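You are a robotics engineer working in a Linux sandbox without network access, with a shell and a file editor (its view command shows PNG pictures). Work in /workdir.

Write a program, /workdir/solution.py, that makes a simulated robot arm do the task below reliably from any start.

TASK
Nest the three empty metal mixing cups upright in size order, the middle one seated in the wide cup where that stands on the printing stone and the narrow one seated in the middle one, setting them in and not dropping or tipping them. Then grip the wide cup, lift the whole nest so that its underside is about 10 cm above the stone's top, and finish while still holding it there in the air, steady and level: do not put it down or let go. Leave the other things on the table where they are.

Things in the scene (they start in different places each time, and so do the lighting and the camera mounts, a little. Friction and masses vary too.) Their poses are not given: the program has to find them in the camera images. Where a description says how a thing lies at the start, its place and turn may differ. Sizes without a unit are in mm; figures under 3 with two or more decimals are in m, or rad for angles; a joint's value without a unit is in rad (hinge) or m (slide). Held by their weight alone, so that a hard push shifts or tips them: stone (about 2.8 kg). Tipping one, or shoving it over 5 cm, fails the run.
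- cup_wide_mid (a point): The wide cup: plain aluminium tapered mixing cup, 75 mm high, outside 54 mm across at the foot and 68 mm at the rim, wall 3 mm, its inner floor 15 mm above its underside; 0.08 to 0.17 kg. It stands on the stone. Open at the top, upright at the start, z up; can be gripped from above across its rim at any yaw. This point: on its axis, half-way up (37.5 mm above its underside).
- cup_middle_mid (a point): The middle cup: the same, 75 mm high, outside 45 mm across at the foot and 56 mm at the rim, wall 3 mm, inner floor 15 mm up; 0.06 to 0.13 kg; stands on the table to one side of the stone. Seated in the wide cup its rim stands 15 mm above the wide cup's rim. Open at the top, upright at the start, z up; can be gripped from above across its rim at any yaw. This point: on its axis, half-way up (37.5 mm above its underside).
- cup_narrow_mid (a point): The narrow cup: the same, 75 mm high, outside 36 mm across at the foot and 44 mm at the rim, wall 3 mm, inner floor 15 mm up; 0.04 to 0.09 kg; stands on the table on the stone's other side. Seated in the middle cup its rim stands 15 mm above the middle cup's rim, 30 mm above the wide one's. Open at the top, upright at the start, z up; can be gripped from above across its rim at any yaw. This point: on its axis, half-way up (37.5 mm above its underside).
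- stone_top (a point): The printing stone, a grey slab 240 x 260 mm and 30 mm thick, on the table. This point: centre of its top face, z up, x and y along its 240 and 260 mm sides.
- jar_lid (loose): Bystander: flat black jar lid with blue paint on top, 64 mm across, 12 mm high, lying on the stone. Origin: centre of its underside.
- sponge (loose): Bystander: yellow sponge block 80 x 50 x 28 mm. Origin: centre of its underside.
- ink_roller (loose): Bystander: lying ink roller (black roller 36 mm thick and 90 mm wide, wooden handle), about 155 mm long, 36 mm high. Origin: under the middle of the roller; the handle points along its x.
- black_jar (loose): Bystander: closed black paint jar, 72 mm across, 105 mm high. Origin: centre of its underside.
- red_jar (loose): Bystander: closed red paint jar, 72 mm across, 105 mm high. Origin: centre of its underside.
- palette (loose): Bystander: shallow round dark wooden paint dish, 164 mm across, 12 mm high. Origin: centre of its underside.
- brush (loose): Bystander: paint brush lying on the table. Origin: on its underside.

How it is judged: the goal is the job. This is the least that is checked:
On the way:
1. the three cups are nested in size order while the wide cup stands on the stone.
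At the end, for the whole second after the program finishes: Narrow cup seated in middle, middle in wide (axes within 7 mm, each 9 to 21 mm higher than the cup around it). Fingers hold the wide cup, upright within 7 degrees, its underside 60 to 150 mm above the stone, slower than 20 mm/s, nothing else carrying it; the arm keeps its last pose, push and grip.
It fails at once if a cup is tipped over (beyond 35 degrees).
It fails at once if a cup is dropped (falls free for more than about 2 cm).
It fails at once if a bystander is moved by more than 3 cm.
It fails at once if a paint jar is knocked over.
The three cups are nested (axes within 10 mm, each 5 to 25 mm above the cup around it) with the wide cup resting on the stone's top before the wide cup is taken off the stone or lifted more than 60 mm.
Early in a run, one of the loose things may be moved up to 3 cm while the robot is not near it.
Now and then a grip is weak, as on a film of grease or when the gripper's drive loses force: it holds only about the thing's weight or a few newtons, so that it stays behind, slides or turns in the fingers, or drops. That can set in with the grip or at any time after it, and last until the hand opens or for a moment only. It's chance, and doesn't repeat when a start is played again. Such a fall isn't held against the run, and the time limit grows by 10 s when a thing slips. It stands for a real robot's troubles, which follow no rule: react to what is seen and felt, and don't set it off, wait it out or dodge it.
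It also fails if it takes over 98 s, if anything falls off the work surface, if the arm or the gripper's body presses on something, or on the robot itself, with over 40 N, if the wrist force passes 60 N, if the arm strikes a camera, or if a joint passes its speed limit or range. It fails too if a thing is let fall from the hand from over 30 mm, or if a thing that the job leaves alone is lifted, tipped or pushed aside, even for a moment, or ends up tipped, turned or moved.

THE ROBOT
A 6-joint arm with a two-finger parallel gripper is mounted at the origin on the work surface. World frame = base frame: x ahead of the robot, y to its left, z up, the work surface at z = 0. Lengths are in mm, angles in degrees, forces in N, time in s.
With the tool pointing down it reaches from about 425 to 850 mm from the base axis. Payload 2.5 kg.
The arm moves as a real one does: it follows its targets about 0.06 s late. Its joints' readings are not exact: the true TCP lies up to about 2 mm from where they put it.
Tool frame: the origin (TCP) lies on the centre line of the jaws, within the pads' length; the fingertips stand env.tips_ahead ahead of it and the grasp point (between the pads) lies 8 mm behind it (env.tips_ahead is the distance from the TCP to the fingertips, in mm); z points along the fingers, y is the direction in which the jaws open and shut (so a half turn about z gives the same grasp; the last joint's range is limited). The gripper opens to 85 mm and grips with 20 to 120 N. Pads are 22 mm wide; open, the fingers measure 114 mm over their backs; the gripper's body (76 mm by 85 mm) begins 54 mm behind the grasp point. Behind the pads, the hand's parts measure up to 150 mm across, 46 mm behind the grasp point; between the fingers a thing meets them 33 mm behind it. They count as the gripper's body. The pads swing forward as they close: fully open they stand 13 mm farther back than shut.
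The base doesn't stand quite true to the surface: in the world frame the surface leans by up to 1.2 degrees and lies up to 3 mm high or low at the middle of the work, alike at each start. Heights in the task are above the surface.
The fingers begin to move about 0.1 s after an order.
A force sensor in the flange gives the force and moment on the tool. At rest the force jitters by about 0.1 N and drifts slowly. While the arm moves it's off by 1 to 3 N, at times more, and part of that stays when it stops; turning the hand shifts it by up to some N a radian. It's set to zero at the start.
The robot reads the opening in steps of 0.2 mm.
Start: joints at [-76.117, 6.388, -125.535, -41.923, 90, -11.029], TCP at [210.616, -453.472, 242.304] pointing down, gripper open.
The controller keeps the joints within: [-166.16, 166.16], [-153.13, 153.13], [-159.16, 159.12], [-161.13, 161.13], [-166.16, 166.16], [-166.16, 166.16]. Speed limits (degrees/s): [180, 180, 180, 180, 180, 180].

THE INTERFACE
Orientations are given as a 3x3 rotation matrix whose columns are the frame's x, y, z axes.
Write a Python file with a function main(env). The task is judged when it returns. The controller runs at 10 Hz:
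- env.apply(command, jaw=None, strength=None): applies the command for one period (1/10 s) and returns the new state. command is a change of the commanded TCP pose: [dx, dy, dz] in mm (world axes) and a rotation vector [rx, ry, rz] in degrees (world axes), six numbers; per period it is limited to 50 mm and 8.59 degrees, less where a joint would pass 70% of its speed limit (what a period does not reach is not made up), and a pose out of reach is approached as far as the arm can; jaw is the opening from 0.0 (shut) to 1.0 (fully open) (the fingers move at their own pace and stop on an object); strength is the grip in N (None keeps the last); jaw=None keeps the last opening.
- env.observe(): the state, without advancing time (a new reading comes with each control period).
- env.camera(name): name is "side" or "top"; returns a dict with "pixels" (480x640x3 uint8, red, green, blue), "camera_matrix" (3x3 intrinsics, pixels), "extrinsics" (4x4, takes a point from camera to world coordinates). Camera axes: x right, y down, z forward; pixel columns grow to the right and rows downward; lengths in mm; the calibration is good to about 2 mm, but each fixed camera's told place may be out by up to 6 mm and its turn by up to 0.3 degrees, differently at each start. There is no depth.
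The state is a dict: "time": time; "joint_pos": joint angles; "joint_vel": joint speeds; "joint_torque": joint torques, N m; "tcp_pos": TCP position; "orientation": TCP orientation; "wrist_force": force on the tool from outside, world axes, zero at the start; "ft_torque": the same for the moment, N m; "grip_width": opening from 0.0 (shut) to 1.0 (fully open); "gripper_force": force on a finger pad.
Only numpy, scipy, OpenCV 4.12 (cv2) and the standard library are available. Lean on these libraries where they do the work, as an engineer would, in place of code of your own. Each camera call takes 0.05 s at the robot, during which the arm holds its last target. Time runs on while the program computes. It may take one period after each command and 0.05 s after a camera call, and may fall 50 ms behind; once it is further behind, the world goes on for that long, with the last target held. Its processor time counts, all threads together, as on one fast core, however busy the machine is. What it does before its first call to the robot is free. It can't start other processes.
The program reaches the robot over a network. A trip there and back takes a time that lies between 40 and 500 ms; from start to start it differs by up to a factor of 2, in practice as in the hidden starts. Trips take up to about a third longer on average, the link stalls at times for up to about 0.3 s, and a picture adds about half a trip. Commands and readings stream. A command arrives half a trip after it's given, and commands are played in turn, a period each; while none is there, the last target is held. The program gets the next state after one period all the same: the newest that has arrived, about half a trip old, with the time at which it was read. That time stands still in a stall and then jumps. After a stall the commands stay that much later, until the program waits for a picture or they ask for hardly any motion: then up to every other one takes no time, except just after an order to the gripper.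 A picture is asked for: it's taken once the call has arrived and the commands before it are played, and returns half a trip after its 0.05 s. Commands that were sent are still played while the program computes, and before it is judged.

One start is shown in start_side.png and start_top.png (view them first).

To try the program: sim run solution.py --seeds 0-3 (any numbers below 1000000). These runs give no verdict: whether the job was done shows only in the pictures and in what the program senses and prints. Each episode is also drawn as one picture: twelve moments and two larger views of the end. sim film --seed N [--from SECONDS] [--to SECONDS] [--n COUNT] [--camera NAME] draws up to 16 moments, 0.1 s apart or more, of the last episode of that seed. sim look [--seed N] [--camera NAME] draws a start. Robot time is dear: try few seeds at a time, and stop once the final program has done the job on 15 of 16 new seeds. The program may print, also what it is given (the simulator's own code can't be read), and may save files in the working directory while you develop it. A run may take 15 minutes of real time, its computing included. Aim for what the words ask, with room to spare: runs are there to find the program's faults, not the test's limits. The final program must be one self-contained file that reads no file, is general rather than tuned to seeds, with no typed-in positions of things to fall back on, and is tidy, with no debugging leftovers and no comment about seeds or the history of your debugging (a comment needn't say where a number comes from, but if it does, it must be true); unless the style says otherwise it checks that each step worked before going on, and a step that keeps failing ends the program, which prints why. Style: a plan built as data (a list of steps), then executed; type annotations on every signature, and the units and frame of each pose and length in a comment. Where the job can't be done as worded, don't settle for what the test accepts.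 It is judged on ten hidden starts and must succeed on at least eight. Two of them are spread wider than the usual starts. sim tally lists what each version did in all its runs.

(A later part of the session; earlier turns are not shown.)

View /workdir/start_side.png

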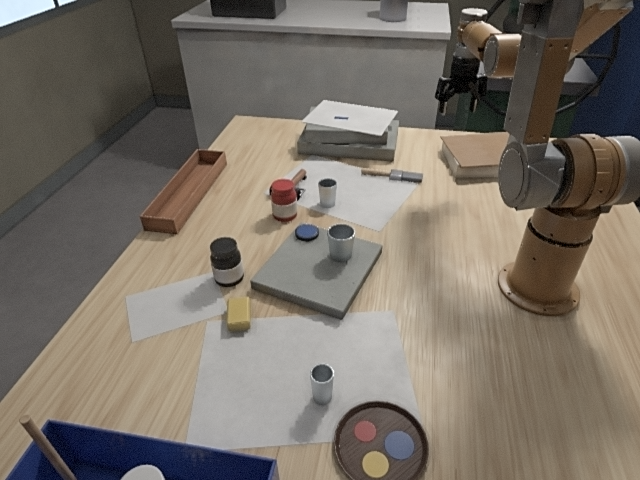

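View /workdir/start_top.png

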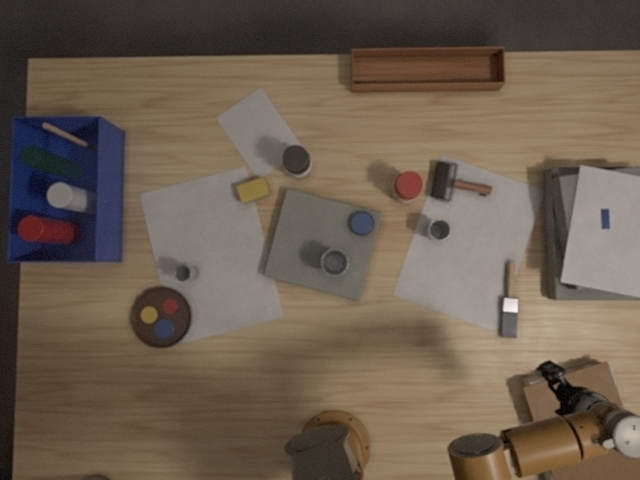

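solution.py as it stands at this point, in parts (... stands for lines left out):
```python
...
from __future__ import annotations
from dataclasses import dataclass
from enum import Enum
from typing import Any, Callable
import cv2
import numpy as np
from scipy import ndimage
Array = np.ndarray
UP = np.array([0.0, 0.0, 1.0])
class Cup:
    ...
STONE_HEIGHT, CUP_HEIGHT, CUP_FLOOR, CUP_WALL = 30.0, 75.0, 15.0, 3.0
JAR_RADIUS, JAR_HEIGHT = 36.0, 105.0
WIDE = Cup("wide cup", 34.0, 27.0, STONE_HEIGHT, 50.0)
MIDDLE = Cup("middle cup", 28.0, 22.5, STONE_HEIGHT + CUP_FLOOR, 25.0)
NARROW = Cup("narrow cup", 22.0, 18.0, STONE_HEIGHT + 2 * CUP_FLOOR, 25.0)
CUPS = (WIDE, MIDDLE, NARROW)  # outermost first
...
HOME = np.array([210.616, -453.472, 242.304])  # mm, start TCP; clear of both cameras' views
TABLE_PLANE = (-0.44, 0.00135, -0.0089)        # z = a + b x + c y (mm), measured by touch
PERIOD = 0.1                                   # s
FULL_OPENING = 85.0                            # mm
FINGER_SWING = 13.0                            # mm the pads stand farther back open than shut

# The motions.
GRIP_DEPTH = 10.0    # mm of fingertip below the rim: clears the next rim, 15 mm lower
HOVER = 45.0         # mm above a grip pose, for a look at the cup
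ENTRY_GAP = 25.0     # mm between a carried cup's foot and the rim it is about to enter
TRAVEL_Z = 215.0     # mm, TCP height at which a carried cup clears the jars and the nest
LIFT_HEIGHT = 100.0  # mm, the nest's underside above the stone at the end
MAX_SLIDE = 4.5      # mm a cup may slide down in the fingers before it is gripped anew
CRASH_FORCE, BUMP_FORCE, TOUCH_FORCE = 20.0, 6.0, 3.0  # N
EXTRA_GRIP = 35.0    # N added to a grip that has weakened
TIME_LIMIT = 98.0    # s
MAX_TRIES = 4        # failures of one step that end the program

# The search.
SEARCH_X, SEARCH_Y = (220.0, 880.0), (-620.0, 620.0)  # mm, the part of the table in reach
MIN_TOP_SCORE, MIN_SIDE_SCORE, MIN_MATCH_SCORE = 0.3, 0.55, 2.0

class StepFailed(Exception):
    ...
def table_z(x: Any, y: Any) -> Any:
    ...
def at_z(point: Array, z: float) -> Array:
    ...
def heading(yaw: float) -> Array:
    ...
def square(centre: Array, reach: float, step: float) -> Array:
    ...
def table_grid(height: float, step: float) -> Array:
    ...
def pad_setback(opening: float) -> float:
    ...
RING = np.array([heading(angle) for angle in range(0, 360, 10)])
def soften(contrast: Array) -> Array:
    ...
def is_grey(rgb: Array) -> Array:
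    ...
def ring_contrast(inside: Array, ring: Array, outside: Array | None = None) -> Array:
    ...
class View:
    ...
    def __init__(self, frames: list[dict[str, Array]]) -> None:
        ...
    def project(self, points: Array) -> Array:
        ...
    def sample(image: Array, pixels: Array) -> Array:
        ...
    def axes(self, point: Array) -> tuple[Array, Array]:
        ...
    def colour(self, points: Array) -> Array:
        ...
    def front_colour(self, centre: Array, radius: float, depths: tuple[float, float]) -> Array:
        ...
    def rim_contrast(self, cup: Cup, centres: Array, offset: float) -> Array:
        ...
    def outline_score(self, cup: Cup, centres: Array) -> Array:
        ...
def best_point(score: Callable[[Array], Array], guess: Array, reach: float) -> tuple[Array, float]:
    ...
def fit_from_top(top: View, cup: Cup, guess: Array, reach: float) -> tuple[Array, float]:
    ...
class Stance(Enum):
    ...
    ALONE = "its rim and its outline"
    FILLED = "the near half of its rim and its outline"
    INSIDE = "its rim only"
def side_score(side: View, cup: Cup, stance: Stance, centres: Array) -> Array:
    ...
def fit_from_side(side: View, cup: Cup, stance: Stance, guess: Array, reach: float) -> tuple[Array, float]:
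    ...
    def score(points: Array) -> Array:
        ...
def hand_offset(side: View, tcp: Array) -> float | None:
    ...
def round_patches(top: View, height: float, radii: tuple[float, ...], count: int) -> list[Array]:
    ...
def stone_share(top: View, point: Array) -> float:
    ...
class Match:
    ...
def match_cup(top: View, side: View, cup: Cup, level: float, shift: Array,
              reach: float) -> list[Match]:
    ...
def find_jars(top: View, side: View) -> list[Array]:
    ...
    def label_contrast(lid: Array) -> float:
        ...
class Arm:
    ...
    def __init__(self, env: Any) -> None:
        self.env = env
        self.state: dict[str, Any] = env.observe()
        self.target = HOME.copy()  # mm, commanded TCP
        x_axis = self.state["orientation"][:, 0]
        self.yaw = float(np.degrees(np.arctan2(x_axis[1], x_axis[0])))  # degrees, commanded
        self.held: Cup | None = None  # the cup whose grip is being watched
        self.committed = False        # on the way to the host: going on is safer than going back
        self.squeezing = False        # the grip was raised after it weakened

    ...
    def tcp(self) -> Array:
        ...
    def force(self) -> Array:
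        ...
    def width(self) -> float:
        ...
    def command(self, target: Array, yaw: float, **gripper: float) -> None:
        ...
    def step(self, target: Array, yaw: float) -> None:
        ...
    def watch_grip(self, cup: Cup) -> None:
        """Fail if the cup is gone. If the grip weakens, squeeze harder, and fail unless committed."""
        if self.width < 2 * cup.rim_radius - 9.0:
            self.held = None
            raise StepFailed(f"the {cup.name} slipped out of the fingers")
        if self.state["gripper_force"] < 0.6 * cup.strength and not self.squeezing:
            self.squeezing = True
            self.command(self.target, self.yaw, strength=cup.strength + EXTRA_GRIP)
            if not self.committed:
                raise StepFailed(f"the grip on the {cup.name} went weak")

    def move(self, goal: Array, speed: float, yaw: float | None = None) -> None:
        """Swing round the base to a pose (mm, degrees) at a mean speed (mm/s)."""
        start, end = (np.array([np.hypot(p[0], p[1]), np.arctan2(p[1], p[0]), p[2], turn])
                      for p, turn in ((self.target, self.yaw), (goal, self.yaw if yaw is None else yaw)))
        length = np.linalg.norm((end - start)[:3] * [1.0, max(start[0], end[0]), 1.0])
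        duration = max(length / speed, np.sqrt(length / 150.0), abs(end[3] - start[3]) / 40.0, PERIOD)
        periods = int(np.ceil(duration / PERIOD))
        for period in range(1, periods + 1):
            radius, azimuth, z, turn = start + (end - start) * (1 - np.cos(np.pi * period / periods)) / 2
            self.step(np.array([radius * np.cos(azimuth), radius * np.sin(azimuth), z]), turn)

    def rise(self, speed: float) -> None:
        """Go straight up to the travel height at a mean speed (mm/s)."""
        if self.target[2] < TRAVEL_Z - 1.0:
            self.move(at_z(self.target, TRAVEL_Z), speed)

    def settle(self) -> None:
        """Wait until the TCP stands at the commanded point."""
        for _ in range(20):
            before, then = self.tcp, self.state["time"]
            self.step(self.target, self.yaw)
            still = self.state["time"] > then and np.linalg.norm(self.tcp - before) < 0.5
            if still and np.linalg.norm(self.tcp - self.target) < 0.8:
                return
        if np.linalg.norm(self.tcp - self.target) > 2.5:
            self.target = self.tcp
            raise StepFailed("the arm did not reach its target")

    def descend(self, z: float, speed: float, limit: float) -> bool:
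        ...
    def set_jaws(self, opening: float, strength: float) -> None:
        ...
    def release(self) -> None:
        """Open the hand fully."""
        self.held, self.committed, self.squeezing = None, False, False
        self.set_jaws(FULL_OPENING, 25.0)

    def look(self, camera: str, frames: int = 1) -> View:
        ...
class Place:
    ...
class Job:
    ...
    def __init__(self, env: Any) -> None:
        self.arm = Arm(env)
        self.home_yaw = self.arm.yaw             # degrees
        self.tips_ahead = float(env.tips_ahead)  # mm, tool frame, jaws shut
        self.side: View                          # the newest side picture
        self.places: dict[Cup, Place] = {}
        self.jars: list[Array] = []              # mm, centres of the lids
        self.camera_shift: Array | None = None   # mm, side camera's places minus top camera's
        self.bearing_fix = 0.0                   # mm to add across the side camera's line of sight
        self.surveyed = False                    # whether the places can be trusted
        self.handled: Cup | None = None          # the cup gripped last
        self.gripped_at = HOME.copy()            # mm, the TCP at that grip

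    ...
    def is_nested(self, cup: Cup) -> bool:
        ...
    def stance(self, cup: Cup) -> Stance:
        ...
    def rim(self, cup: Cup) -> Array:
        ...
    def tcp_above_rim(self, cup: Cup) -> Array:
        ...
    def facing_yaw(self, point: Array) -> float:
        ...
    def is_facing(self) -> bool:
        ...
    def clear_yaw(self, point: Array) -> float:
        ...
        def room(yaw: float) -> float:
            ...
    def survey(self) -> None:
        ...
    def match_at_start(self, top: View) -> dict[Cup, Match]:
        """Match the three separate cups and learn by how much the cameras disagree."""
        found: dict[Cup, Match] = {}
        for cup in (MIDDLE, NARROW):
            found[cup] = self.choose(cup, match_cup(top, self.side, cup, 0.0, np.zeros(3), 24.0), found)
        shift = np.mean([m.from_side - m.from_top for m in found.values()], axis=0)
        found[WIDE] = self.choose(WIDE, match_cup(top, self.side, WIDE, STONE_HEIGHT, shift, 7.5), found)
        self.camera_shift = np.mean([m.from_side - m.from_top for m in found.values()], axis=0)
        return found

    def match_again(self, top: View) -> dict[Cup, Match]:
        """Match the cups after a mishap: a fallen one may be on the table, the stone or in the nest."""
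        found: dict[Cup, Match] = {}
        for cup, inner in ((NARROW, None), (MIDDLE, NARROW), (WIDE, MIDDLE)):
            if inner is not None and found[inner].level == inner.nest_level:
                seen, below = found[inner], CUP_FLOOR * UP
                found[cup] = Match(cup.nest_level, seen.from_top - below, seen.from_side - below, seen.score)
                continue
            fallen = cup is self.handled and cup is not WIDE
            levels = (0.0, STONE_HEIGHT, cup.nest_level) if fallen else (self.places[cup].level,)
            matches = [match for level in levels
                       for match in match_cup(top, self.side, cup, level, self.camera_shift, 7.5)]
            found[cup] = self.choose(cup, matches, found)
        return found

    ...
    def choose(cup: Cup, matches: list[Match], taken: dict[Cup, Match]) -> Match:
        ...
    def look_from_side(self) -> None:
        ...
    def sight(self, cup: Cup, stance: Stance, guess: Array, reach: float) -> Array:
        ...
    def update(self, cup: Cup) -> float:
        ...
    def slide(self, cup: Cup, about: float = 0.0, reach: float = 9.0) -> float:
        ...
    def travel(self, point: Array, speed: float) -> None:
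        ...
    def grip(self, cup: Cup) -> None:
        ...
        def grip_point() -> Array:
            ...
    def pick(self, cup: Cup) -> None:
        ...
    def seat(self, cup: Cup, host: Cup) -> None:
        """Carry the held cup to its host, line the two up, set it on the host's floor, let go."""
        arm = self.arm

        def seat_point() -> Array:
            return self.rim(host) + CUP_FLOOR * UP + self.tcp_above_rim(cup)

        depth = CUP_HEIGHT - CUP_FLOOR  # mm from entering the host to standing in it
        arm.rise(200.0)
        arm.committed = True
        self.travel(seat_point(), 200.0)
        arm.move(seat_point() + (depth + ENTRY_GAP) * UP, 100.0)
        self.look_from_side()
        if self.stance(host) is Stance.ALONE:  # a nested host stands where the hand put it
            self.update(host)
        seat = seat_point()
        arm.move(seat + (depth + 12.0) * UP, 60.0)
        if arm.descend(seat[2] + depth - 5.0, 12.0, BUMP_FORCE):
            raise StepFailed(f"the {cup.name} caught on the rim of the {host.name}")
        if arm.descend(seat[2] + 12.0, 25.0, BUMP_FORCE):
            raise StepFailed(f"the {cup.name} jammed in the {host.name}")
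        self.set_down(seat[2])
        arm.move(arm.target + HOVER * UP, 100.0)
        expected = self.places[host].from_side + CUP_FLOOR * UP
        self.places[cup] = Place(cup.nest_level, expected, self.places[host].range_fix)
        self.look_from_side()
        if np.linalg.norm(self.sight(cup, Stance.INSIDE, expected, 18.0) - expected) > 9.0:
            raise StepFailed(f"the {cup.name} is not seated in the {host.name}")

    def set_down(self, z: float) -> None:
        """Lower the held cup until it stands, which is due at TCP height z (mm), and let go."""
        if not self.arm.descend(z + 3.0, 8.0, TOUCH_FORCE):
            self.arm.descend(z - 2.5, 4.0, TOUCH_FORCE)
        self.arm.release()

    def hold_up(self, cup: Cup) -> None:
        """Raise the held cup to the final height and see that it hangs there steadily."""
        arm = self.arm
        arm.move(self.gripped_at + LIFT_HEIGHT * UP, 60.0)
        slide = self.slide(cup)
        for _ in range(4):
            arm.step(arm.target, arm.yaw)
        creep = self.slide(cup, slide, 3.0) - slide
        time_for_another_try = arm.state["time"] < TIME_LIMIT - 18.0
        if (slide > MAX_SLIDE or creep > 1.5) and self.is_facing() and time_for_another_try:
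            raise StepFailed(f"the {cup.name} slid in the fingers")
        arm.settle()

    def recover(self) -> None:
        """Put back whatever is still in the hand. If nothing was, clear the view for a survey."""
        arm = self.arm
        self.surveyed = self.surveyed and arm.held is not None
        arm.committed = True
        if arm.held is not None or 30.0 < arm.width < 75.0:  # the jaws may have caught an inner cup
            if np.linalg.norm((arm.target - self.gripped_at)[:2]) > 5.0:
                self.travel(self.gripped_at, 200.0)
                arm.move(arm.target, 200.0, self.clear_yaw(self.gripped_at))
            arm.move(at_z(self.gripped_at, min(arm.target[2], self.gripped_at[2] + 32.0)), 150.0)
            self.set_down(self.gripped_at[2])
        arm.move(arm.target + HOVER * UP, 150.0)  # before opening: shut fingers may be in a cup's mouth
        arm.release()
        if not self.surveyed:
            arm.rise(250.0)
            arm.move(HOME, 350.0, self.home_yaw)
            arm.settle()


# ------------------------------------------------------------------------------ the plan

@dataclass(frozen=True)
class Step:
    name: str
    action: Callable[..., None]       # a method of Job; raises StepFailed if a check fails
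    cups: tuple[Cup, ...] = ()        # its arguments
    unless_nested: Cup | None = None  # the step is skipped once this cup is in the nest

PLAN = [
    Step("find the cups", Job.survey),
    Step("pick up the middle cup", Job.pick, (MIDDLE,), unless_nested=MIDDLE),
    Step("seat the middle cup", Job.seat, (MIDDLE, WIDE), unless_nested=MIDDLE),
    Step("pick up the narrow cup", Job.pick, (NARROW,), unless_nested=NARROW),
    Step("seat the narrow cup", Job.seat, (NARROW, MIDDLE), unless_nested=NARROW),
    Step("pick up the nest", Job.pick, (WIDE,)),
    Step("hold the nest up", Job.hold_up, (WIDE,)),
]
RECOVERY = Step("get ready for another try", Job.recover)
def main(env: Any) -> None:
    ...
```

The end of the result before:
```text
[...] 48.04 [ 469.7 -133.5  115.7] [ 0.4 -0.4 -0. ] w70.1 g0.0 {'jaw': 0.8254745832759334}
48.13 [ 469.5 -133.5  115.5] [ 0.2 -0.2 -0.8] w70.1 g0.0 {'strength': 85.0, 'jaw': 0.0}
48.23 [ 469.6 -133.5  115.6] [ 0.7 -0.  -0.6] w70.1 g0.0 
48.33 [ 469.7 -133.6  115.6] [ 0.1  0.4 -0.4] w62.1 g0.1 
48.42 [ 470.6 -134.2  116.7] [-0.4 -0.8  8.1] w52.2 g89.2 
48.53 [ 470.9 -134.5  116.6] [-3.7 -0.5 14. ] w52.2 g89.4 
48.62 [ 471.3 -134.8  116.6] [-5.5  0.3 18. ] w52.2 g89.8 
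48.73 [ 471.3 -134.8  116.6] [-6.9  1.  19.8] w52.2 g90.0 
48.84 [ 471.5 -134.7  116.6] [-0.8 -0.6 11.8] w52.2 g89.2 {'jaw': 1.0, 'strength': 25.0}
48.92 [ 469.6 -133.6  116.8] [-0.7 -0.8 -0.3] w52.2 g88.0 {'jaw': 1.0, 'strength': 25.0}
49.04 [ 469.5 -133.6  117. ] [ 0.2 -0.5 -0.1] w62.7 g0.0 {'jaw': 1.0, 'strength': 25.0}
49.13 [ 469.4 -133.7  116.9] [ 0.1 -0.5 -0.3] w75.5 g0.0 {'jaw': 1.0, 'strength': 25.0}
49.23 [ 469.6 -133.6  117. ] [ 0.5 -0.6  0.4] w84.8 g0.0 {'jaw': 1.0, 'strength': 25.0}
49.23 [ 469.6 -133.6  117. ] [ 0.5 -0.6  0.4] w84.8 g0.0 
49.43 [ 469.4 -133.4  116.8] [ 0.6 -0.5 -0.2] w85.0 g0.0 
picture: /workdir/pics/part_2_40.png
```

```bash
cd /workdir; cat > dev/ev.py <<'E'
import sys,pickle,glob,os,numpy as np
for f in sorted(glob.glob('data/run_*.pk'),key=os.path.getmtime)[-int(sys.argv[1]):]:
    log,_=pickle.load(open(f,'rb')); st=None; on=False; t0=0; i=0; skip=0
    for i,(c,k,s) in enumerate(log):
        if 'jaw' in k and k['jaw']>0: on=False; st=None
        if k.get('jaw')==0 and st is None: st=k.get('strength',25); t0=s['time']
        g=s['gripper_force']
        if st and g>1 and s['time']>t0+.75 and g<.6*st and i>skip:
            skip=i+25
            print(f[9:-3],'grip at %.1f'%t0,' '.join('%.1f:z%.0f/g%.0f%s'%(x[2]['time']-t0,x[2]['tcp_pos'][2],x[2]['gripper_force'],'!' if 'strength' in x[1] and 'jaw' not in x[1] else '') for x in log[i-3:i+16]))
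E
python3 dev/ev.py 30
```

```text
961180402895 grip at 44.8 0.7:z99/g8 0.7:z99/g8 0.7:z99/g8 1.1:z99/g8 1.1:z99/g8 1.4:z99/g8 1.5:z99/g8 1.6:z102/g56 1.7:z107/g56 1.8:z112/g56 1.9:z114/g56 2.0:z114/g56 2.3:z114/g56 2.4:z113/g56 2.5:z111/g56 2.6:z110/g56 2.7:z109/g56 2.8:z109/g56 2.9:z108/g56
240927234891 grip at 43.2 0.5:z99/g31 0.6:z99/g26 0.7:z99/g26 0.8:z99/g26 0.9:z99/g26 1.0:z99/g26! 1.1:z99/g26 1.2:z99/g26 1.3:z99/g26 1.4:z99/g26 1.5:z98/g27 1.5:z98/g27 1.7:z97/g26 1.8:z97/g26 1.9:z97/g26 2.0:z96/g26 2.1:z96/g27 2.2:z96/g0 2.3:z96/g0
235400376250 grip at 7.2 1.7:z89/g27 2.0:z89/g27 2.1:z89/g26 2.2:z91/g7 2.4:z103/g29! 2.4:z115/g62 2.5:z116/g62 2.6:z112/g62 2.7:z107/g62 2.9:z104/g62 2.9:z105/g62 3.0:z105/g62 3.1:z104/g62 3.3:z103/g62 3.3:z102/g62 3.5:z101/g62 3.5:z101/g62 3.6:z100/g62 3.7:z99/g62
235400376250 grip at 54.4 1.0:z99/g31 1.3:z99/g31 1.5:z99/g31 1.6:z100/g30 1.6:z105/g56! 1.7:z111/g92 1.8:z112/g93 2.0:z112/g93 2.0:z110/g93 2.1:z110/g93 2.3:z109/g93 2.4:z108/g93 2.5:z107/g93 2.6:z107/g93 2.7:z106/g93 2.7:z105/g93 2.8:z105/g93 2.9:z104/g93 3.0:z104/g93
472387242354 grip at 46.5 0.5:z99/g56 0.6:z99/g5 0.7:z99/g3 0.8:z99/g3 0.9:z99/g3 1.0:z99/g3! 1.1:z99/g3 1.2:z99/g3 1.3:z98/g3 1.4:z98/g3 1.5:z98/g3 1.6:z97/g3 1.7:z97/g3 1.8:z97/g3 1.9:z96/g3 2.0:z96/g3 2.1:z96/g29 2.2:z96/g0 2.3:z96/g0
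531402461317 grip at 27.0 1.4:z88/g26 1.5:z91/g26 1.6:z92/g26 1.9:z91/g9 2.0:z92/g9! 2.1:z94/g9 2.2:z94/g9 2.3:z94/g9 2.4:z93/g9 2.5:z92/g9 2.6:z91/g9 2.7:z90/g9 2.8:z90/g9 2.9:z89/g9 3.0:z88/g9 3.1:z87/g9 3.1:z87/g9 3.3:z86/g9 3.4:z85/g9
531402461317 grip at 27.0 4.2:z79/g9 4.3:z79/g9 4.4:z79/g9 4.5:z79/g9 4.6:z78/g9 4.7:z78/g9 4.8:z77/g9 4.9:z77/g9 5.0:z77/g9 5.1:z76/g9 5.2:z76/g9 5.3:z76/g9 5.4:z75/g9 5.5:z75/g9 5.6:z74/g9 5.7:z74/g9 5.8:z73/g9 5.9:z73/g9 6.0:z73/g9
```

```bash
cd /workdir; cat > dev/re.py_ <<'E'
import sys,pickle,glob,os,numpy as np
sys.path.insert(0,'/workdir'); import solution as S
for f in sorted(glob.glob('data/run_*.pk'),key=os.path.getmtime):
    log,pics=pickle.load(open(f,'rb')); I=[i for i,p in enumerate(pics) if p[0]=='top'][::2]
    if len(I)<2: continue
    j=S.Job.__new__(S.Job); j.side=S.View([p[1] for p in pics[2:4]]); j.match_at_start(S.View([p[1] for p in pics[:2]]))
    i=I[1]; t=S.View([p[1] for p in pics[i:i+2]]); s=S.View([p[1] for p in pics[i+2:i+4]]); print(f)
    for c in S.CUPS:
        o=[m for l in {0.,30.,c.nest_level} for m in S.match_cup(t,s,c,l,j.camera_shift,7.5)]
        print('   ',c.name,[(m.level,int(m.from_top[0]),int(m.from_top[1]),round(m.score,2)) for m in sorted(o,key=lambda m:-m.score)[:4]])
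E
python3 dev/re.py_
```

```text
data/run_961180402895.pk
    wide cup [(0.0, 437, 17, 2.6), (0.0, 727, -15, 2.19), (0.0, 707, -13, 2.17)]
    middle cup [(0.0, 610, -142, 2.01), (0.0, 701, -20, 2.0)]
    narrow cup [(60.0, 485, 50, 3.84), (30.0, 486, 52, 3.03), (30.0, 653, -126, 2.1)]
data/run_170530186147.pk
    wide cup [(0.0, 508, 38, 2.35), (0.0, 721, -100, 2.04), (0.0, 710, -213, 2.02)]
    middle cup []
    narrow cup [(60.0, 501, 50, 2.68), (30.0, 503, 52, 2.38), (0.0, 504, 53, 2.22)]
data/run_640568191420.pk
    wide cup [(30.0, 660, 105, 4.14), (30.0, 668, 44, 2.29), (0.0, 763, 61, 2.25), (0.0, 674, 46, 2.2)]
    middle cup [(30.0, 654, 102, 2.22)]
    narrow cup [(0.0, 448, 311, 3.63), (0.0, 748, 71, 2.25), (30.0, 672, 101, 2.09)]
data/run_702795455271.pk
    wide cup [(0.0, 692, -59, 2.08), (30.0, 459, 89, 2.05), (0.0, 461, 92, 2.0)]
    middle cup []
    narrow cup [(60.0, 512, 81, 3.85), (30.0, 514, 83, 2.94)]
data/run_762316996323.pk
    wide cup [(0.0, 755, 107, 2.66), (30.0, 457, -119, 2.44), (0.0, 735, 102, 2.3), (30.0, 654, -531, 2.27)]
    middle cup [(0.0, 728, 106, 2.15), (45.0, 431, -348, 2.04)]
    narrow cup [(60.0, 469, -129, 3.64), (30.0, 470, -134, 3.15), (0.0, 471, -138, 2.82)]
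data/run_827418868873.pk
    wide cup [(30.0, 545, -363, 2.58), (0.0, 547, -373, 2.4), (0.0, 376, -416, 2.33), (30.0, 379, -405, 2.19)]
    middle cup [(30.0, 533, -360, 2.29), (30.0, 542, -317, 2.18), (0.0, 673, -28, 2.1), (45.0, 531, -355, 2.01)]
    narrow cup [(30.0, 537, -363, 2.44), (60.0, 544, -305, 2.4), (30.0, 548, -312, 2.28), (60.0, 542, -323, 2.19)]
```

```bash
cd /workdir; python3 - <<'E'
s=open('solution.py').read()
def rep(a,b,n=1):
    global s
    assert a in s,a
    s=s.replace(a,b,n)
def cut(a,b,new):
    global s
    i=s.index(a); j=s.index(b,i); s=s[:i]+new+s[j:]
rep("EXTRA_GRIP = 35.0    # N added to a grip that has weakened\n","")
rep("        self.squeezing = False        # the grip was raised after it weakened\n","")
rep("self.held, self.committed, self.squeezing = None, False, False","self.held, self.committed = None, False")
rep("Fail if the cup is gone. If the grip weakens, squeeze harder, and fail unless committed.","Fail if the cup is gone, or if the grip weakens while it is still best to put it back.")
cut('        if self.state["gripper_force"] < 0.6',"    def move(",'''        if self.state["gripper_force"] < 0.8 * cup.strength and not self.committed:
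            raise StepFailed(f"the grip on the {cup.name} went weak")

''')
rep("GRIP_DEPTH = 10.0 ","GRIP_DEPTH = 12.0 ")
rep("self.arm.descend(z - 2.5, 4.0","self.arm.descend(z - 2.0, 4.0")
rep("        duration = max(length / speed, np.sqrt(length / 150.0), abs(end[3] - start[3]) / 40.0, PERIOD)\n",
"""        acceleration = 750.0 if self.held is None else 400.0  # mm/s^2 at most
        duration = max(length / speed, np.pi * np.sqrt(length / acceleration / 2),
                       abs(end[3] - start[3]) / 40.0, PERIOD)
""")
rep("        self.bearing_fix = 0.0 ","        self.rematch_score = 0.0                 # what a match must score in a later survey\n        self.bearing_fix = 0.0 ")
rep("""for m in found.values()], axis=0)
        return found""","""for m in found.values()], axis=0)
        self.rematch_score = 0.8 * min(match.score for match in found.values())
        return found""")
rep("""self.camera_shift, 7.5)]
            found[cup]""","""self.camera_shift, 7.5)
                       if match.score >= self.rematch_score]
            found[cup]""")
cut("    def recover(","# ------------------------------------------------------------------------------ the plan",'''    def recover(self) -> None:
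        """Put back whatever is still in the hand. If nothing was, clear the view for a survey."""
        arm = self.arm
        arm.committed = True
        if arm.held is None:
            self.surveyed = False
            arm.wait(0.6)  # for the jaws to stop: they may yet catch an inner cup
        if arm.held is not None or 30.0 < arm.width < 75.0:
            if np.linalg.norm((arm.target - self.gripped_at)[:2]) > 5.0:
                self.travel(self.gripped_at, 200.0)
                arm.move(arm.target, 200.0, self.clear_yaw(self.gripped_at))
            early = 2 * CUP_FLOOR + 2.0 if arm.held is None else GRIP_DEPTH + 2.0  # mm it may land early
            arm.move(at_z(self.gripped_at, min(arm.target[2], self.gripped_at[2] + early)), 150.0)
            self.set_down(self.gripped_at[2])
        arm.move(arm.target + HOVER * UP, 150.0)  # before opening: shut fingers may be in a cup's mouth
        arm.release()
        if not self.surveyed:
            arm.rise(250.0)
            arm.move(HOME, 350.0, self.home_yaw)
            arm.settle()


''')
rep("    def settle(self)",'''    def wait(self, duration: float) -> None:
        """Stand still for a time (s)."""
        for _ in range(round(duration / PERIOD)):
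            self.step(self.target, self.yaw)

    def settle(self)''')
rep('''        for _ in range(4):
            arm.step(arm.target, arm.yaw)
''','''        arm.wait(0.4)
''')
rep("        if arm.descend(seat[2] + 12.0, 25.0","        if arm.descend(seat[2] + GRIP_DEPTH + 2.0, 25.0")
rep("        arm.move(seat + (depth + 12.0) * UP, 60.0)","        arm.move(seat + (depth + GRIP_DEPTH + 2.0) * UP, 60.0)")
open('solution.py','w').write(s)
E
cat -n solution.py | sed -n '1,75p;255,640p'
```

```text
     1	"""Nest three mixing cups on the printing stone, then lift the nest and hold it.
     2	
     3	Units and frames: lengths are in mm, angles in degrees, forces in N, times in s. Points are in
     4	the world (base) frame unless a comment says otherwise. A "level" is the height of a cup's
     5	underside above the table. The tool always points down, so a pose is a TCP point and a yaw (the
     6	heading of the tool's x axis); the jaws move at right angles to that heading.
     7	
     8	The top camera gives each cup's distance from the side camera, and the side camera its bearing.
     9	The jaws are kept across the side camera's line of sight. The cup then stays in view between the
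    10	fingers, and the hand's mirror symmetry shows that camera's bearing error. The error in distance
    11	is much the same for all cups, so it cancels between picking one up and setting it in another.
    12	"""
    13	from __future__ import annotations
    14	
    15	from dataclasses import dataclass
    16	from enum import Enum
    17	from typing import Any, Callable
    18	
    19	import cv2
    20	import numpy as np
    21	from scipy import ndimage
    22	
    23	Array = np.ndarray
    24	UP = np.array([0.0, 0.0, 1.0])
    25	
    26	
    27	@dataclass(frozen=True)
    28	class Cup:
    29	    name: str
    30	    rim_radius: float   # mm, outside
    31	    foot_radius: float  # mm, outside
    32	    nest_level: float   # mm above the table, in the finished nest
    33	    strength: float     # N, the grip used on it
    34	
    35	
    36	# The things (mm).
    37	STONE_HEIGHT, CUP_HEIGHT, CUP_FLOOR, CUP_WALL = 30.0, 75.0, 15.0, 3.0
    38	JAR_RADIUS, JAR_HEIGHT = 36.0, 105.0
    39	WIDE = Cup("wide cup", 34.0, 27.0, STONE_HEIGHT, 50.0)
    40	MIDDLE = Cup("middle cup", 28.0, 22.5, STONE_HEIGHT + CUP_FLOOR, 25.0)
    41	NARROW = Cup("narrow cup", 22.0, 18.0, STONE_HEIGHT + 2 * CUP_FLOOR, 25.0)
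    42	CUPS = (WIDE, MIDDLE, NARROW)  # outermost first
    43	
    44	# The robot.
    45	HOME = np.array([210.616, -453.472, 242.304])  # mm, start TCP; clear of both cameras' views
    46	TABLE_PLANE = (-0.44, 0.00135, -0.0089)        # z = a + b x + c y (mm), measured by touch
    47	PERIOD = 0.1                                   # s
    48	FULL_OPENING = 85.0                            # mm
    49	FINGER_SWING = 13.0                            # mm the pads stand farther back open than shut
    50	
    51	# The motions.
    52	GRIP_DEPTH = 12.0    # mm of fingertip below the rim: clears the next rim, 15 mm lower
    53	HOVER = 45.0         # mm above a grip pose, for a look at the cup
    54	ENTRY_GAP = 25.0     # mm between a carried cup's foot and the rim it is about to enter
    55	TRAVEL_Z = 215.0     # mm, TCP height at which a carried cup clears the jars and the nest
    56	LIFT_HEIGHT = 100.0  # mm, the nest's underside above the stone at the end
    57	MAX_SLIDE = 4.5      # mm a cup may slide down in the fingers before it is gripped anew
    58	CRASH_FORCE, BUMP_FORCE, TOUCH_FORCE = 20.0, 6.0, 3.0  # N
    59	TIME_LIMIT = 98.0    # s
    60	MAX_TRIES = 4        # failures of one step that end the program
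    61	
    62	# The search.
    63	SEARCH_X, SEARCH_Y = (220.0, 880.0), (-620.0, 620.0)  # mm, the part of the table in reach
    64	MIN_TOP_SCORE, MIN_SIDE_SCORE, MIN_MATCH_SCORE = 0.3, 0.55, 2.0
    65	
    66	
    67	class StepFailed(Exception):
    68	    """A step did not do what it should."""
    69	
    70	
    71	# ------------------------------------------------------------------------------ geometry
    72	
    73	def table_z(x: Any, y: Any) -> Any:
    74	    """World z (mm) of the table's surface at world x, y (mm)."""
    75	    return TABLE_PLANE[0] + TABLE_PLANE[1] * x + TABLE_PLANE[2] * y
   255	    grid = table_grid(height, step)
   256	    plan = top.sample(top.log_rgb[..., 1].copy(), top.project(grid))
   257	    rows, columns = plan.shape
   258	    middle = np.array([columns - 1, rows - 1]) / 2
   259	    votes = np.zeros_like(plan)
   260	    for direction in RING[::2, :2]:
   261	        votes += ring_contrast(*(cv2.getRectSubPix(plan, (columns, rows), tuple(middle + direction * r / step))
   262	                                 for r in radii))
   263	    peaks = votes == ndimage.maximum_filter(votes, 15)
   264	    return list(grid[peaks][np.argsort(-votes[peaks])[:count]])
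   265	
   266	
   267	def stone_share(top: View, point: Array) -> float:
   268	    """The share of the ground round a point (mm) that is grey and darker than the table."""
   269	    ground = at_z(point, STONE_HEIGHT) + np.array([radius * RING for radius in (50.0, 65.0, 80.0)])
   270	    rgb = top.sample(top.rgb, top.project(ground))
   271	    return float(np.mean(is_grey(rgb) & (rgb.mean(axis=-1) < top.brightness)))
   272	
   273	
   274	@dataclass
   275	class Match:
   276	    """A cup seen by both cameras; each puts the rim centre (mm) somewhere a little different."""
   277	    level: float  # mm above the table
   278	    from_top: Array
   279	    from_side: Array
   280	    score: float
   281	
   282	
   283	def match_cup(top: View, side: View, cup: Cup, level: float, shift: Array,
   284	              reach: float) -> list[Match]:
   285	    """Bare metal cups of this size and level that both cameras see.
   286	
   287	    The side camera's place must lie within `reach` mm of the top camera's plus `shift` (mm).
   288	    """
   289	    stance = Stance.INSIDE if level > STONE_HEIGHT else Stance.ALONE
   290	    matches = []
   291	    ring = cup.rim_radius - CUP_WALL / 2
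   292	    for guess in round_patches(top, level + CUP_HEIGHT, (ring - 6.0, ring, ring + 6.0), 20):
   293	        from_top, top_score = fit_from_top(top, cup, guess, 3.0)
   294	        mouth = top.colour(from_top + RING * cup.rim_radius / 2)
   295	        if top_score < MIN_TOP_SCORE or not is_grey(mouth):
   296	            continue
   297	        from_side, score = fit_from_side(side, cup, stance, from_top + shift, reach)
   298	        wall = side.front_colour(from_side, cup.rim_radius, (8.0, 25.0))
   299	        if score >= MIN_SIDE_SCORE and wall.mean() > 0.5 * side.brightness:
   300	            support = stone_share(top, from_top) if cup is WIDE else 0.0
   301	            matches.append(Match(level, from_top, from_side, 2 * top_score + score + support))
   302	    return [match for match in matches if match.score >= MIN_MATCH_SCORE]
   303	
   304	
   305	def find_jars(top: View, side: View) -> list[Array]:
   306	    """Centres (mm) of the two jars' lids: dark discs from above, over a white label from the side."""
   307	    def label_contrast(lid: Array) -> float:
   308	        shoulder, label = (side.front_colour(lid, JAR_RADIUS, depths)[1] for depths in ((8.0, 30.0), (58.0, 78.0)))
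   309	        return float(label / shoulder)
   310	    lids = round_patches(top, JAR_HEIGHT, (JAR_RADIUS - 12.0, JAR_RADIUS + 3.0), 8)
   311	    return [lid for lid in lids if label_contrast(lid) > 1.5][:2]
   312	
   313	
   314	# ------------------------------------------------------------------------------ the arm
   315	
   316	class Arm:
   317	    """Streams smooth, force-watched motions and keeps track of the commanded pose."""
   318	
   319	    def __init__(self, env: Any) -> None:
   320	        self.env = env
   321	        self.state: dict[str, Any] = env.observe()
   322	        self.target = HOME.copy()  # mm, commanded TCP
   323	        x_axis = self.state["orientation"][:, 0]
   324	        self.yaw = float(np.degrees(np.arctan2(x_axis[1], x_axis[0])))  # degrees, commanded
   325	        self.held: Cup | None = None  # the cup whose grip is being watched
   326	        self.committed = False        # on the way to the host: going on is safer than going back
   327	
   328	    @property
   329	    def tcp(self) -> Array:
   330	        """Measured TCP (mm)."""
   331	        return np.array(self.state["tcp_pos"])
   332	
   333	    @property
   334	    def force(self) -> Array:
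   335	        """Force on the tool (N, world axes)."""
   336	        return np.array(self.state["wrist_force"])
   337	
   338	    @property
   339	    def width(self) -> float:
   340	        """Opening of the jaws (mm)."""
   341	        return FULL_OPENING * float(self.state["grip_width"])
   342	
   343	    def command(self, target: Array, yaw: float, **gripper: float) -> None:
   344	        """Command a pose (mm, degrees) for one period."""
   345	        self.state = self.env.apply([*(target - self.target), 0.0, 0.0, yaw - self.yaw], **gripper)
   346	        self.target, self.yaw = np.array(target), yaw
   347	
   348	    def step(self, target: Array, yaw: float) -> None:
   349	        """One period towards a pose (mm, degrees); fails on a collision or a lost grip."""
   350	        self.command(target, yaw)
   351	        if np.linalg.norm(self.force) > CRASH_FORCE:
   352	            relief = self.tcp + 3.0 * UP
   353	            for _ in range(5):
   354	                self.command(relief, self.yaw)
   355	            raise StepFailed("the hand ran into something")
   356	        if self.held is not None:
   357	            self.watch_grip(self.held)
   358	
   359	    def watch_grip(self, cup: Cup) -> None:
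   360	        """Fail if the cup is gone, or if the grip weakens while it is still best to put it back."""
   361	        if self.width < 2 * cup.rim_radius - 9.0:
   362	            self.held = None
   363	            raise StepFailed(f"the {cup.name} slipped out of the fingers")
   364	        if self.state["gripper_force"] < 0.8 * cup.strength and not self.committed:
   365	            raise StepFailed(f"the grip on the {cup.name} went weak")
   366	
   367	    def move(self, goal: Array, speed: float, yaw: float | None = None) -> None:
   368	        """Swing round the base to a pose (mm, degrees) at a mean speed (mm/s)."""
   369	        start, end = (np.array([np.hypot(p[0], p[1]), np.arctan2(p[1], p[0]), p[2], turn])
   370	                      for p, turn in ((self.target, self.yaw), (goal, self.yaw if yaw is None else yaw)))
   371	        length = np.linalg.norm((end - start)[:3] * [1.0, max(start[0], end[0]), 1.0])
   372	        acceleration = 750.0 if self.held is None else 400.0  # mm/s^2 at most
   373	        duration = max(length / speed, np.pi * np.sqrt(length / acceleration / 2),
   374	                       abs(end[3] - start[3]) / 40.0, PERIOD)
   375	        periods = int(np.ceil(duration / PERIOD))
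   376	        for period in range(1, periods + 1):
   377	            radius, azimuth, z, turn = start + (end - start) * (1 - np.cos(np.pi * period / periods)) / 2
   378	            self.step(np.array([radius * np.cos(azimuth), radius * np.sin(azimuth), z]), turn)
   379	
   380	    def rise(self, speed: float) -> None:
   381	        """Go straight up to the travel height at a mean speed (mm/s)."""
   382	        if self.target[2] < TRAVEL_Z - 1.0:
   383	            self.move(at_z(self.target, TRAVEL_Z), speed)
   384	
   385	    def wait(self, duration: float) -> None:
   386	        """Stand still for a time (s)."""
   387	        for _ in range(round(duration / PERIOD)):
   388	            self.step(self.target, self.yaw)
   389	
   390	    def settle(self) -> None:
   391	        """Wait until the TCP stands at the commanded point."""
   392	        for _ in range(20):
   393	            before, then = self.tcp, self.state["time"]
   394	            self.step(self.target, self.yaw)
   395	            still = self.state["time"] > then and np.linalg.norm(self.tcp - before) < 0.5
   396	            if still and np.linalg.norm(self.tcp - self.target) < 0.8:
   397	                return
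   398	        if np.linalg.norm(self.tcp - self.target) > 2.5:
   399	            self.target = self.tcp
   400	            raise StepFailed("the arm did not reach its target")
   401	
   402	    def descend(self, z: float, speed: float, limit: float) -> bool:
   403	        """Go straight down to world z (mm) at `speed` (mm/s); True if it stopped on a touch.
   404	
   405	        A touch is an upward force of `limit` N. The command never runs far ahead of the
   406	        readings, so that a stalled link cannot turn a touch into a hard push.
   407	        """
   408	        baseline, lead = self.force[2], 1.5 + 0.35 * speed
   409	        for _ in range(int((self.target[2] - z) / speed / PERIOD * 2) + 20):
   410	            lowest = min(max(z, self.tcp[2] - lead), self.target[2])
   411	            self.step(at_z(self.target, max(self.target[2] - speed * PERIOD, lowest)), self.yaw)
   412	            if self.force[2] - baseline > limit:
   413	                self.command(at_z(self.target, self.tcp[2] + 0.4), self.yaw)
   414	                return True
   415	            if self.tcp[2] < z + 0.4:
   416	                break
   417	        return False
   418	
   419	    def set_jaws(self, opening: float, strength: float) -> None:
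   420	        """Move the jaws to an opening (mm) with a grip (N), and wait until they stop."""
   421	        ordered, widths = self.state["time"], {}
   422	        for _ in range(30):
   423	            self.command(self.target, self.yaw, jaw=opening / FULL_OPENING, strength=strength)
   424	            widths[self.state["time"]] = self.width
   425	            steady = len(widths) > 2 and np.ptp(list(widths.values())[-3:]) < 0.5
   426	            if abs(self.width - opening) < 1.0 or (steady and self.state["time"] > ordered + 0.9):
   427	                return
   428	
   429	    def release(self) -> None:
   430	        """Open the hand fully."""
   431	        self.held, self.committed = None, False
   432	        self.set_jaws(FULL_OPENING, 25.0)
   433	
   434	    def look(self, camera: str, frames: int = 1) -> View:
   435	        """Take a picture, standing still."""
   436	        view = View([self.env.camera(camera) for _ in range(frames)])
   437	        self.state = self.env.observe()
   438	        return view
   439	
   440	
   441	# ------------------------------------------------------------------------------ the job
   442	
   443	@dataclass
   444	class Place:
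   445	    """Where a cup stands."""
   446	    level: float      # mm, its underside above the table
   447	    from_side: Array  # mm, its rim centre as the side camera places it
   448	    range_fix: float  # mm to add to that along the side camera's line of sight
   449	
   450	
   451	class Job:
   452	    """The steps of the task, and what is known of the scene."""
   453	
   454	    def __init__(self, env: Any) -> None:
   455	        self.arm = Arm(env)
   456	        self.home_yaw = self.arm.yaw             # degrees
   457	        self.tips_ahead = float(env.tips_ahead)  # mm, tool frame, jaws shut
   458	        self.side: View                          # the newest side picture
   459	        self.places: dict[Cup, Place] = {}
   460	        self.jars: list[Array] = []              # mm, centres of the lids
   461	        self.camera_shift: Array | None = None   # mm, side camera's places minus top camera's
   462	        self.rematch_score = 0.0                 # what a match must score in a later survey
   463	        self.bearing_fix = 0.0                   # mm to add across the side camera's line of sight
   464	        self.surveyed = False                    # whether the places can be trusted
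   465	        self.handled: Cup | None = None          # the cup gripped last
   466	        self.gripped_at = HOME.copy()            # mm, the TCP at that grip
   467	
   468	    # What is known.
   469	
   470	    def is_nested(self, cup: Cup) -> bool:
   471	        return cup in self.places and self.places[cup].level == cup.nest_level
   472	
   473	    def stance(self, cup: Cup) -> Stance:
   474	        if self.places[cup].level > STONE_HEIGHT:
   475	            return Stance.INSIDE
   476	        return Stance.FILLED if cup is WIDE and self.is_nested(MIDDLE) else Stance.ALONE
   477	
   478	    def rim(self, cup: Cup) -> Array:
   479	        """The best estimate of a standing cup's rim centre (mm)."""
   480	        place = self.places[cup]
   481	        along, across = self.side.axes(place.from_side)
   482	        return place.from_side + along * place.range_fix + across * self.bearing_fix
   483	
   484	    def tcp_above_rim(self, cup: Cup) -> Array:
   485	        """From a gripped cup's rim centre to the TCP (mm)."""
   486	        return UP * (self.tips_ahead - pad_setback(2 * cup.rim_radius) - GRIP_DEPTH)
   487	
   488	    def facing_yaw(self, point: Array) -> float:
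   489	        """The yaw (degrees) that lays the jaws across the side camera's view of a point (mm)."""
   490	        along = self.side.axes(point)[0]
   491	        return float(np.degrees(np.arctan2(along[1], along[0])))
   492	
   493	    def is_facing(self) -> bool:
   494	        return abs(self.arm.yaw - self.facing_yaw(self.arm.target)) < 5.0
   495	
   496	    def clear_yaw(self, point: Array) -> float:
   497	        """The yaw (degrees) nearest the facing one that keeps the open fingers off the jars."""
   498	        def room(yaw: float) -> float:
   499	            hand = point + np.outer(np.linspace(-48.0, 48.0, 13), heading(yaw + 90.0))
   500	            gaps = [np.linalg.norm((hand - jar)[:, :2], axis=1).min() - JAR_RADIUS for jar in self.jars]
   501	            return min(gaps + [35.0])
   502	        return max((self.facing_yaw(point) + turn for turn in sorted(range(-60, 61, 10), key=abs)), key=room)
   503	
   504	    # Looking.
   505	
   506	    def survey(self) -> None:
   507	        """Find the cups and the jars with both cameras, unless their places are still known."""
   508	        if self.surveyed:
   509	            return
   510	        top, self.side = self.arm.look("top", 2), self.arm.look("side", 2)
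   511	        matches = self.match_at_start(top) if self.camera_shift is None else self.match_again(top)
   512	        self.jars = [jar for jar in find_jars(top, self.side)
   513	                     if all(np.linalg.norm((jar - m.from_top)[:2]) > 55.0 for m in matches.values())]
   514	        for cup, match in matches.items():
   515	            along = self.side.axes(match.from_side)[0]
   516	            blend = match.from_top + 0.35 * self.camera_shift  # the top camera judges range better
   517	            self.places[cup] = Place(match.level, match.from_side, float((blend - match.from_side) @ along))
   518	        self.surveyed = True
   519	
   520	    def match_at_start(self, top: View) -> dict[Cup, Match]:
   521	        """Match the three separate cups and learn by how much the cameras disagree."""
   522	        found: dict[Cup, Match] = {}
   523	        for cup in (MIDDLE, NARROW):
   524	            found[cup] = self.choose(cup, match_cup(top, self.side, cup, 0.0, np.zeros(3), 24.0), found)
   525	        shift = np.mean([m.from_side - m.from_top for m in found.values()], axis=0)
   526	        found[WIDE] = self.choose(WIDE, match_cup(top, self.side, WIDE, STONE_HEIGHT, shift, 7.5), found)
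   527	        self.camera_shift = np.mean([m.from_side - m.from_top for m in found.values()], axis=0)
   528	        self.rematch_score = 0.8 * min(match.score for match in found.values())
   529	        return found
   530	
   531	    def match_again(self, top: View) -> dict[Cup, Match]:
   532	        """Match the cups after a mishap: a fallen one may be on the table, the stone or in the nest."""
   533	        found: dict[Cup, Match] = {}
   534	        for cup, inner in ((NARROW, None), (MIDDLE, NARROW), (WIDE, MIDDLE)):
   535	            if inner is not None and found[inner].level == inner.nest_level:
   536	                seen, below = found[inner], CUP_FLOOR * UP
   537	                found[cup] = Match(cup.nest_level, seen.from_top - below, seen.from_side - below, seen.score)
   538	                continue
   539	            fallen = cup is self.handled and cup is not WIDE
   540	            levels = (0.0, STONE_HEIGHT, cup.nest_level) if fallen else (self.places[cup].level,)
   541	            matches = [match for level in levels
   542	                       for match in match_cup(top, self.side, cup, level, self.camera_shift, 7.5)
   543	                       if match.score >= self.rematch_score]
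   544	            found[cup] = self.choose(cup, matches, found)
   545	        return found
   546	
   547	    @staticmethod
   548	    def choose(cup: Cup, matches: list[Match], taken: dict[Cup, Match]) -> Match:
   549	        """The best match that is not one of the cups already found."""
   550	        free = [match for match in matches
   551	                if all(np.linalg.norm((match.from_top - other.from_top)[:2]) > 35.0 for other in taken.values())]
   552	        if not free:
   553	            raise StepFailed(f"the {cup.name} is not seen standing upright")
   554	        return max(free, key=lambda match: match.score)
   555	
   556	    def look_from_side(self) -> None:
   557	        """Take a side picture at rest and, if the hand faces the camera, renew the bearing fix."""
   558	        self.arm.settle()
   559	        self.side = self.arm.look("side")
   560	        offset = hand_offset(self.side, self.arm.tcp) if self.is_facing() else None
   561	        if offset is not None:
   562	            self.bearing_fix = -offset
   563	
   564	    def sight(self, cup: Cup, stance: Stance, guess: Array, reach: float) -> Array:
   565	        """The cup's rim centre (mm) in the newest side picture, within `reach` mm of a guess."""
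   566	        from_side, score = fit_from_side(self.side, cup, stance, guess, reach)
   567	        if score < MIN_SIDE_SCORE:
   568	            raise StepFailed(f"the {cup.name} is not seen where it should be")
   569	        return from_side
   570	
   571	    def update(self, cup: Cup) -> float:
   572	        """Place a standing cup anew from the newest side picture; returns how far it moved (mm)."""
   573	        place, stance = self.places[cup], self.stance(cup)
   574	        before = place.from_side
   575	        place.from_side = self.sight(cup, stance, before, 39.0 if stance is Stance.ALONE else 7.5)
   576	        return float(np.linalg.norm(place.from_side - before))
   577	
   578	    def slide(self, cup: Cup, about: float = 0.0, reach: float = 9.0) -> float:
   579	        """How far (mm) the held cup has slid down in the fingers, within `reach` mm of `about`."""
   580	        self.look_from_side()
   581	        rim = self.arm.tcp - self.tcp_above_rim(cup)
   582	        along, across = self.side.axes(rim)
   583	        expected = rim - along * self.places[cup].range_fix - across * self.bearing_fix
   584	        slides = about + np.arange(-reach, reach, 0.2)
   585	        scores = side_score(self.side, cup, self.stance(cup), expected - np.outer(slides, UP))
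   586	        return float(slides[scores.argmax()])
   587	
   588	    # Acting.
   589	
   590	    def travel(self, point: Array, speed: float) -> None:
   591	        """Rise clear of everything and swing to above a point (mm), facing the side camera."""
   592	        self.arm.rise(speed)
   593	        self.arm.move(at_z(point, TRAVEL_Z), speed, self.facing_yaw(point))
   594	
   595	    def grip(self, cup: Cup) -> None:
   596	        """Grip a standing cup across its rim, looking at it again on the way down."""
   597	        arm = self.arm
   598	
   599	        def grip_point() -> Array:
   600	            return self.rim(cup) + self.tcp_above_rim(cup)
   601	
   602	        if np.linalg.norm((arm.target - grip_point())[:2]) > 20.0:
   603	            self.travel(grip_point(), 300.0)
   604	        arm.move(grip_point() + HOVER * UP, 200.0, self.facing_yaw(grip_point()))
   605	        self.look_from_side()
   606	        self.update(cup)
   607	        arm.move(grip_point() + HOVER * UP, 100.0, self.clear_yaw(grip_point()))
   608	        arm.move(grip_point() + 14.0 * UP, 100.0)
   609	        if arm.descend(grip_point()[2], 15.0, BUMP_FORCE):
   610	            raise StepFailed(f"the hand touched something on its way down to the {cup.name}")
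   611	        if self.stance(cup) is Stance.ALONE and self.is_facing():
   612	            self.look_from_side()
   613	            if self.update(cup) > 6.0:
   614	                raise StepFailed(f"the {cup.name} has moved")
   615	        self.handled, self.gripped_at = cup, arm.target.copy()
   616	        arm.set_jaws(0.0, cup.strength)
   617	        if not -7.0 < arm.width - 2 * cup.rim_radius < 3.0:
   618	            raise StepFailed(f"the jaws stopped at {arm.width:.0f} mm, not on the {cup.name}")
   619	        arm.held = cup
   620	        arm.watch_grip(cup)
   621	
   622	    def pick(self, cup: Cup) -> None:
   623	        """Grip a cup, raise it a little and see that it comes along."""
   624	        self.grip(cup)
   625	        self.arm.move(self.gripped_at + 15.0 * UP, 30.0)
   626	        if self.slide(cup) > MAX_SLIDE and self.is_facing():
   627	            raise StepFailed(f"the {cup.name} slid in the fingers")
   628	
   629	    def seat(self, cup: Cup, host: Cup) -> None:
   630	        """Carry the held cup to its host, line the two up, set it on the host's floor, let go."""
   631	        arm = self.arm
   632	
   633	        def seat_point() -> Array:
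   634	            return self.rim(host) + CUP_FLOOR * UP + self.tcp_above_rim(cup)
   635	
   636	        depth = CUP_HEIGHT - CUP_FLOOR  # mm from entering the host to standing in it
   637	        arm.rise(200.0)
   638	        arm.committed = True
   639	        self.travel(seat_point(), 200.0)
   640	        arm.move(seat_point() + (depth + ENTRY_GAP) * UP, 100.0)
```

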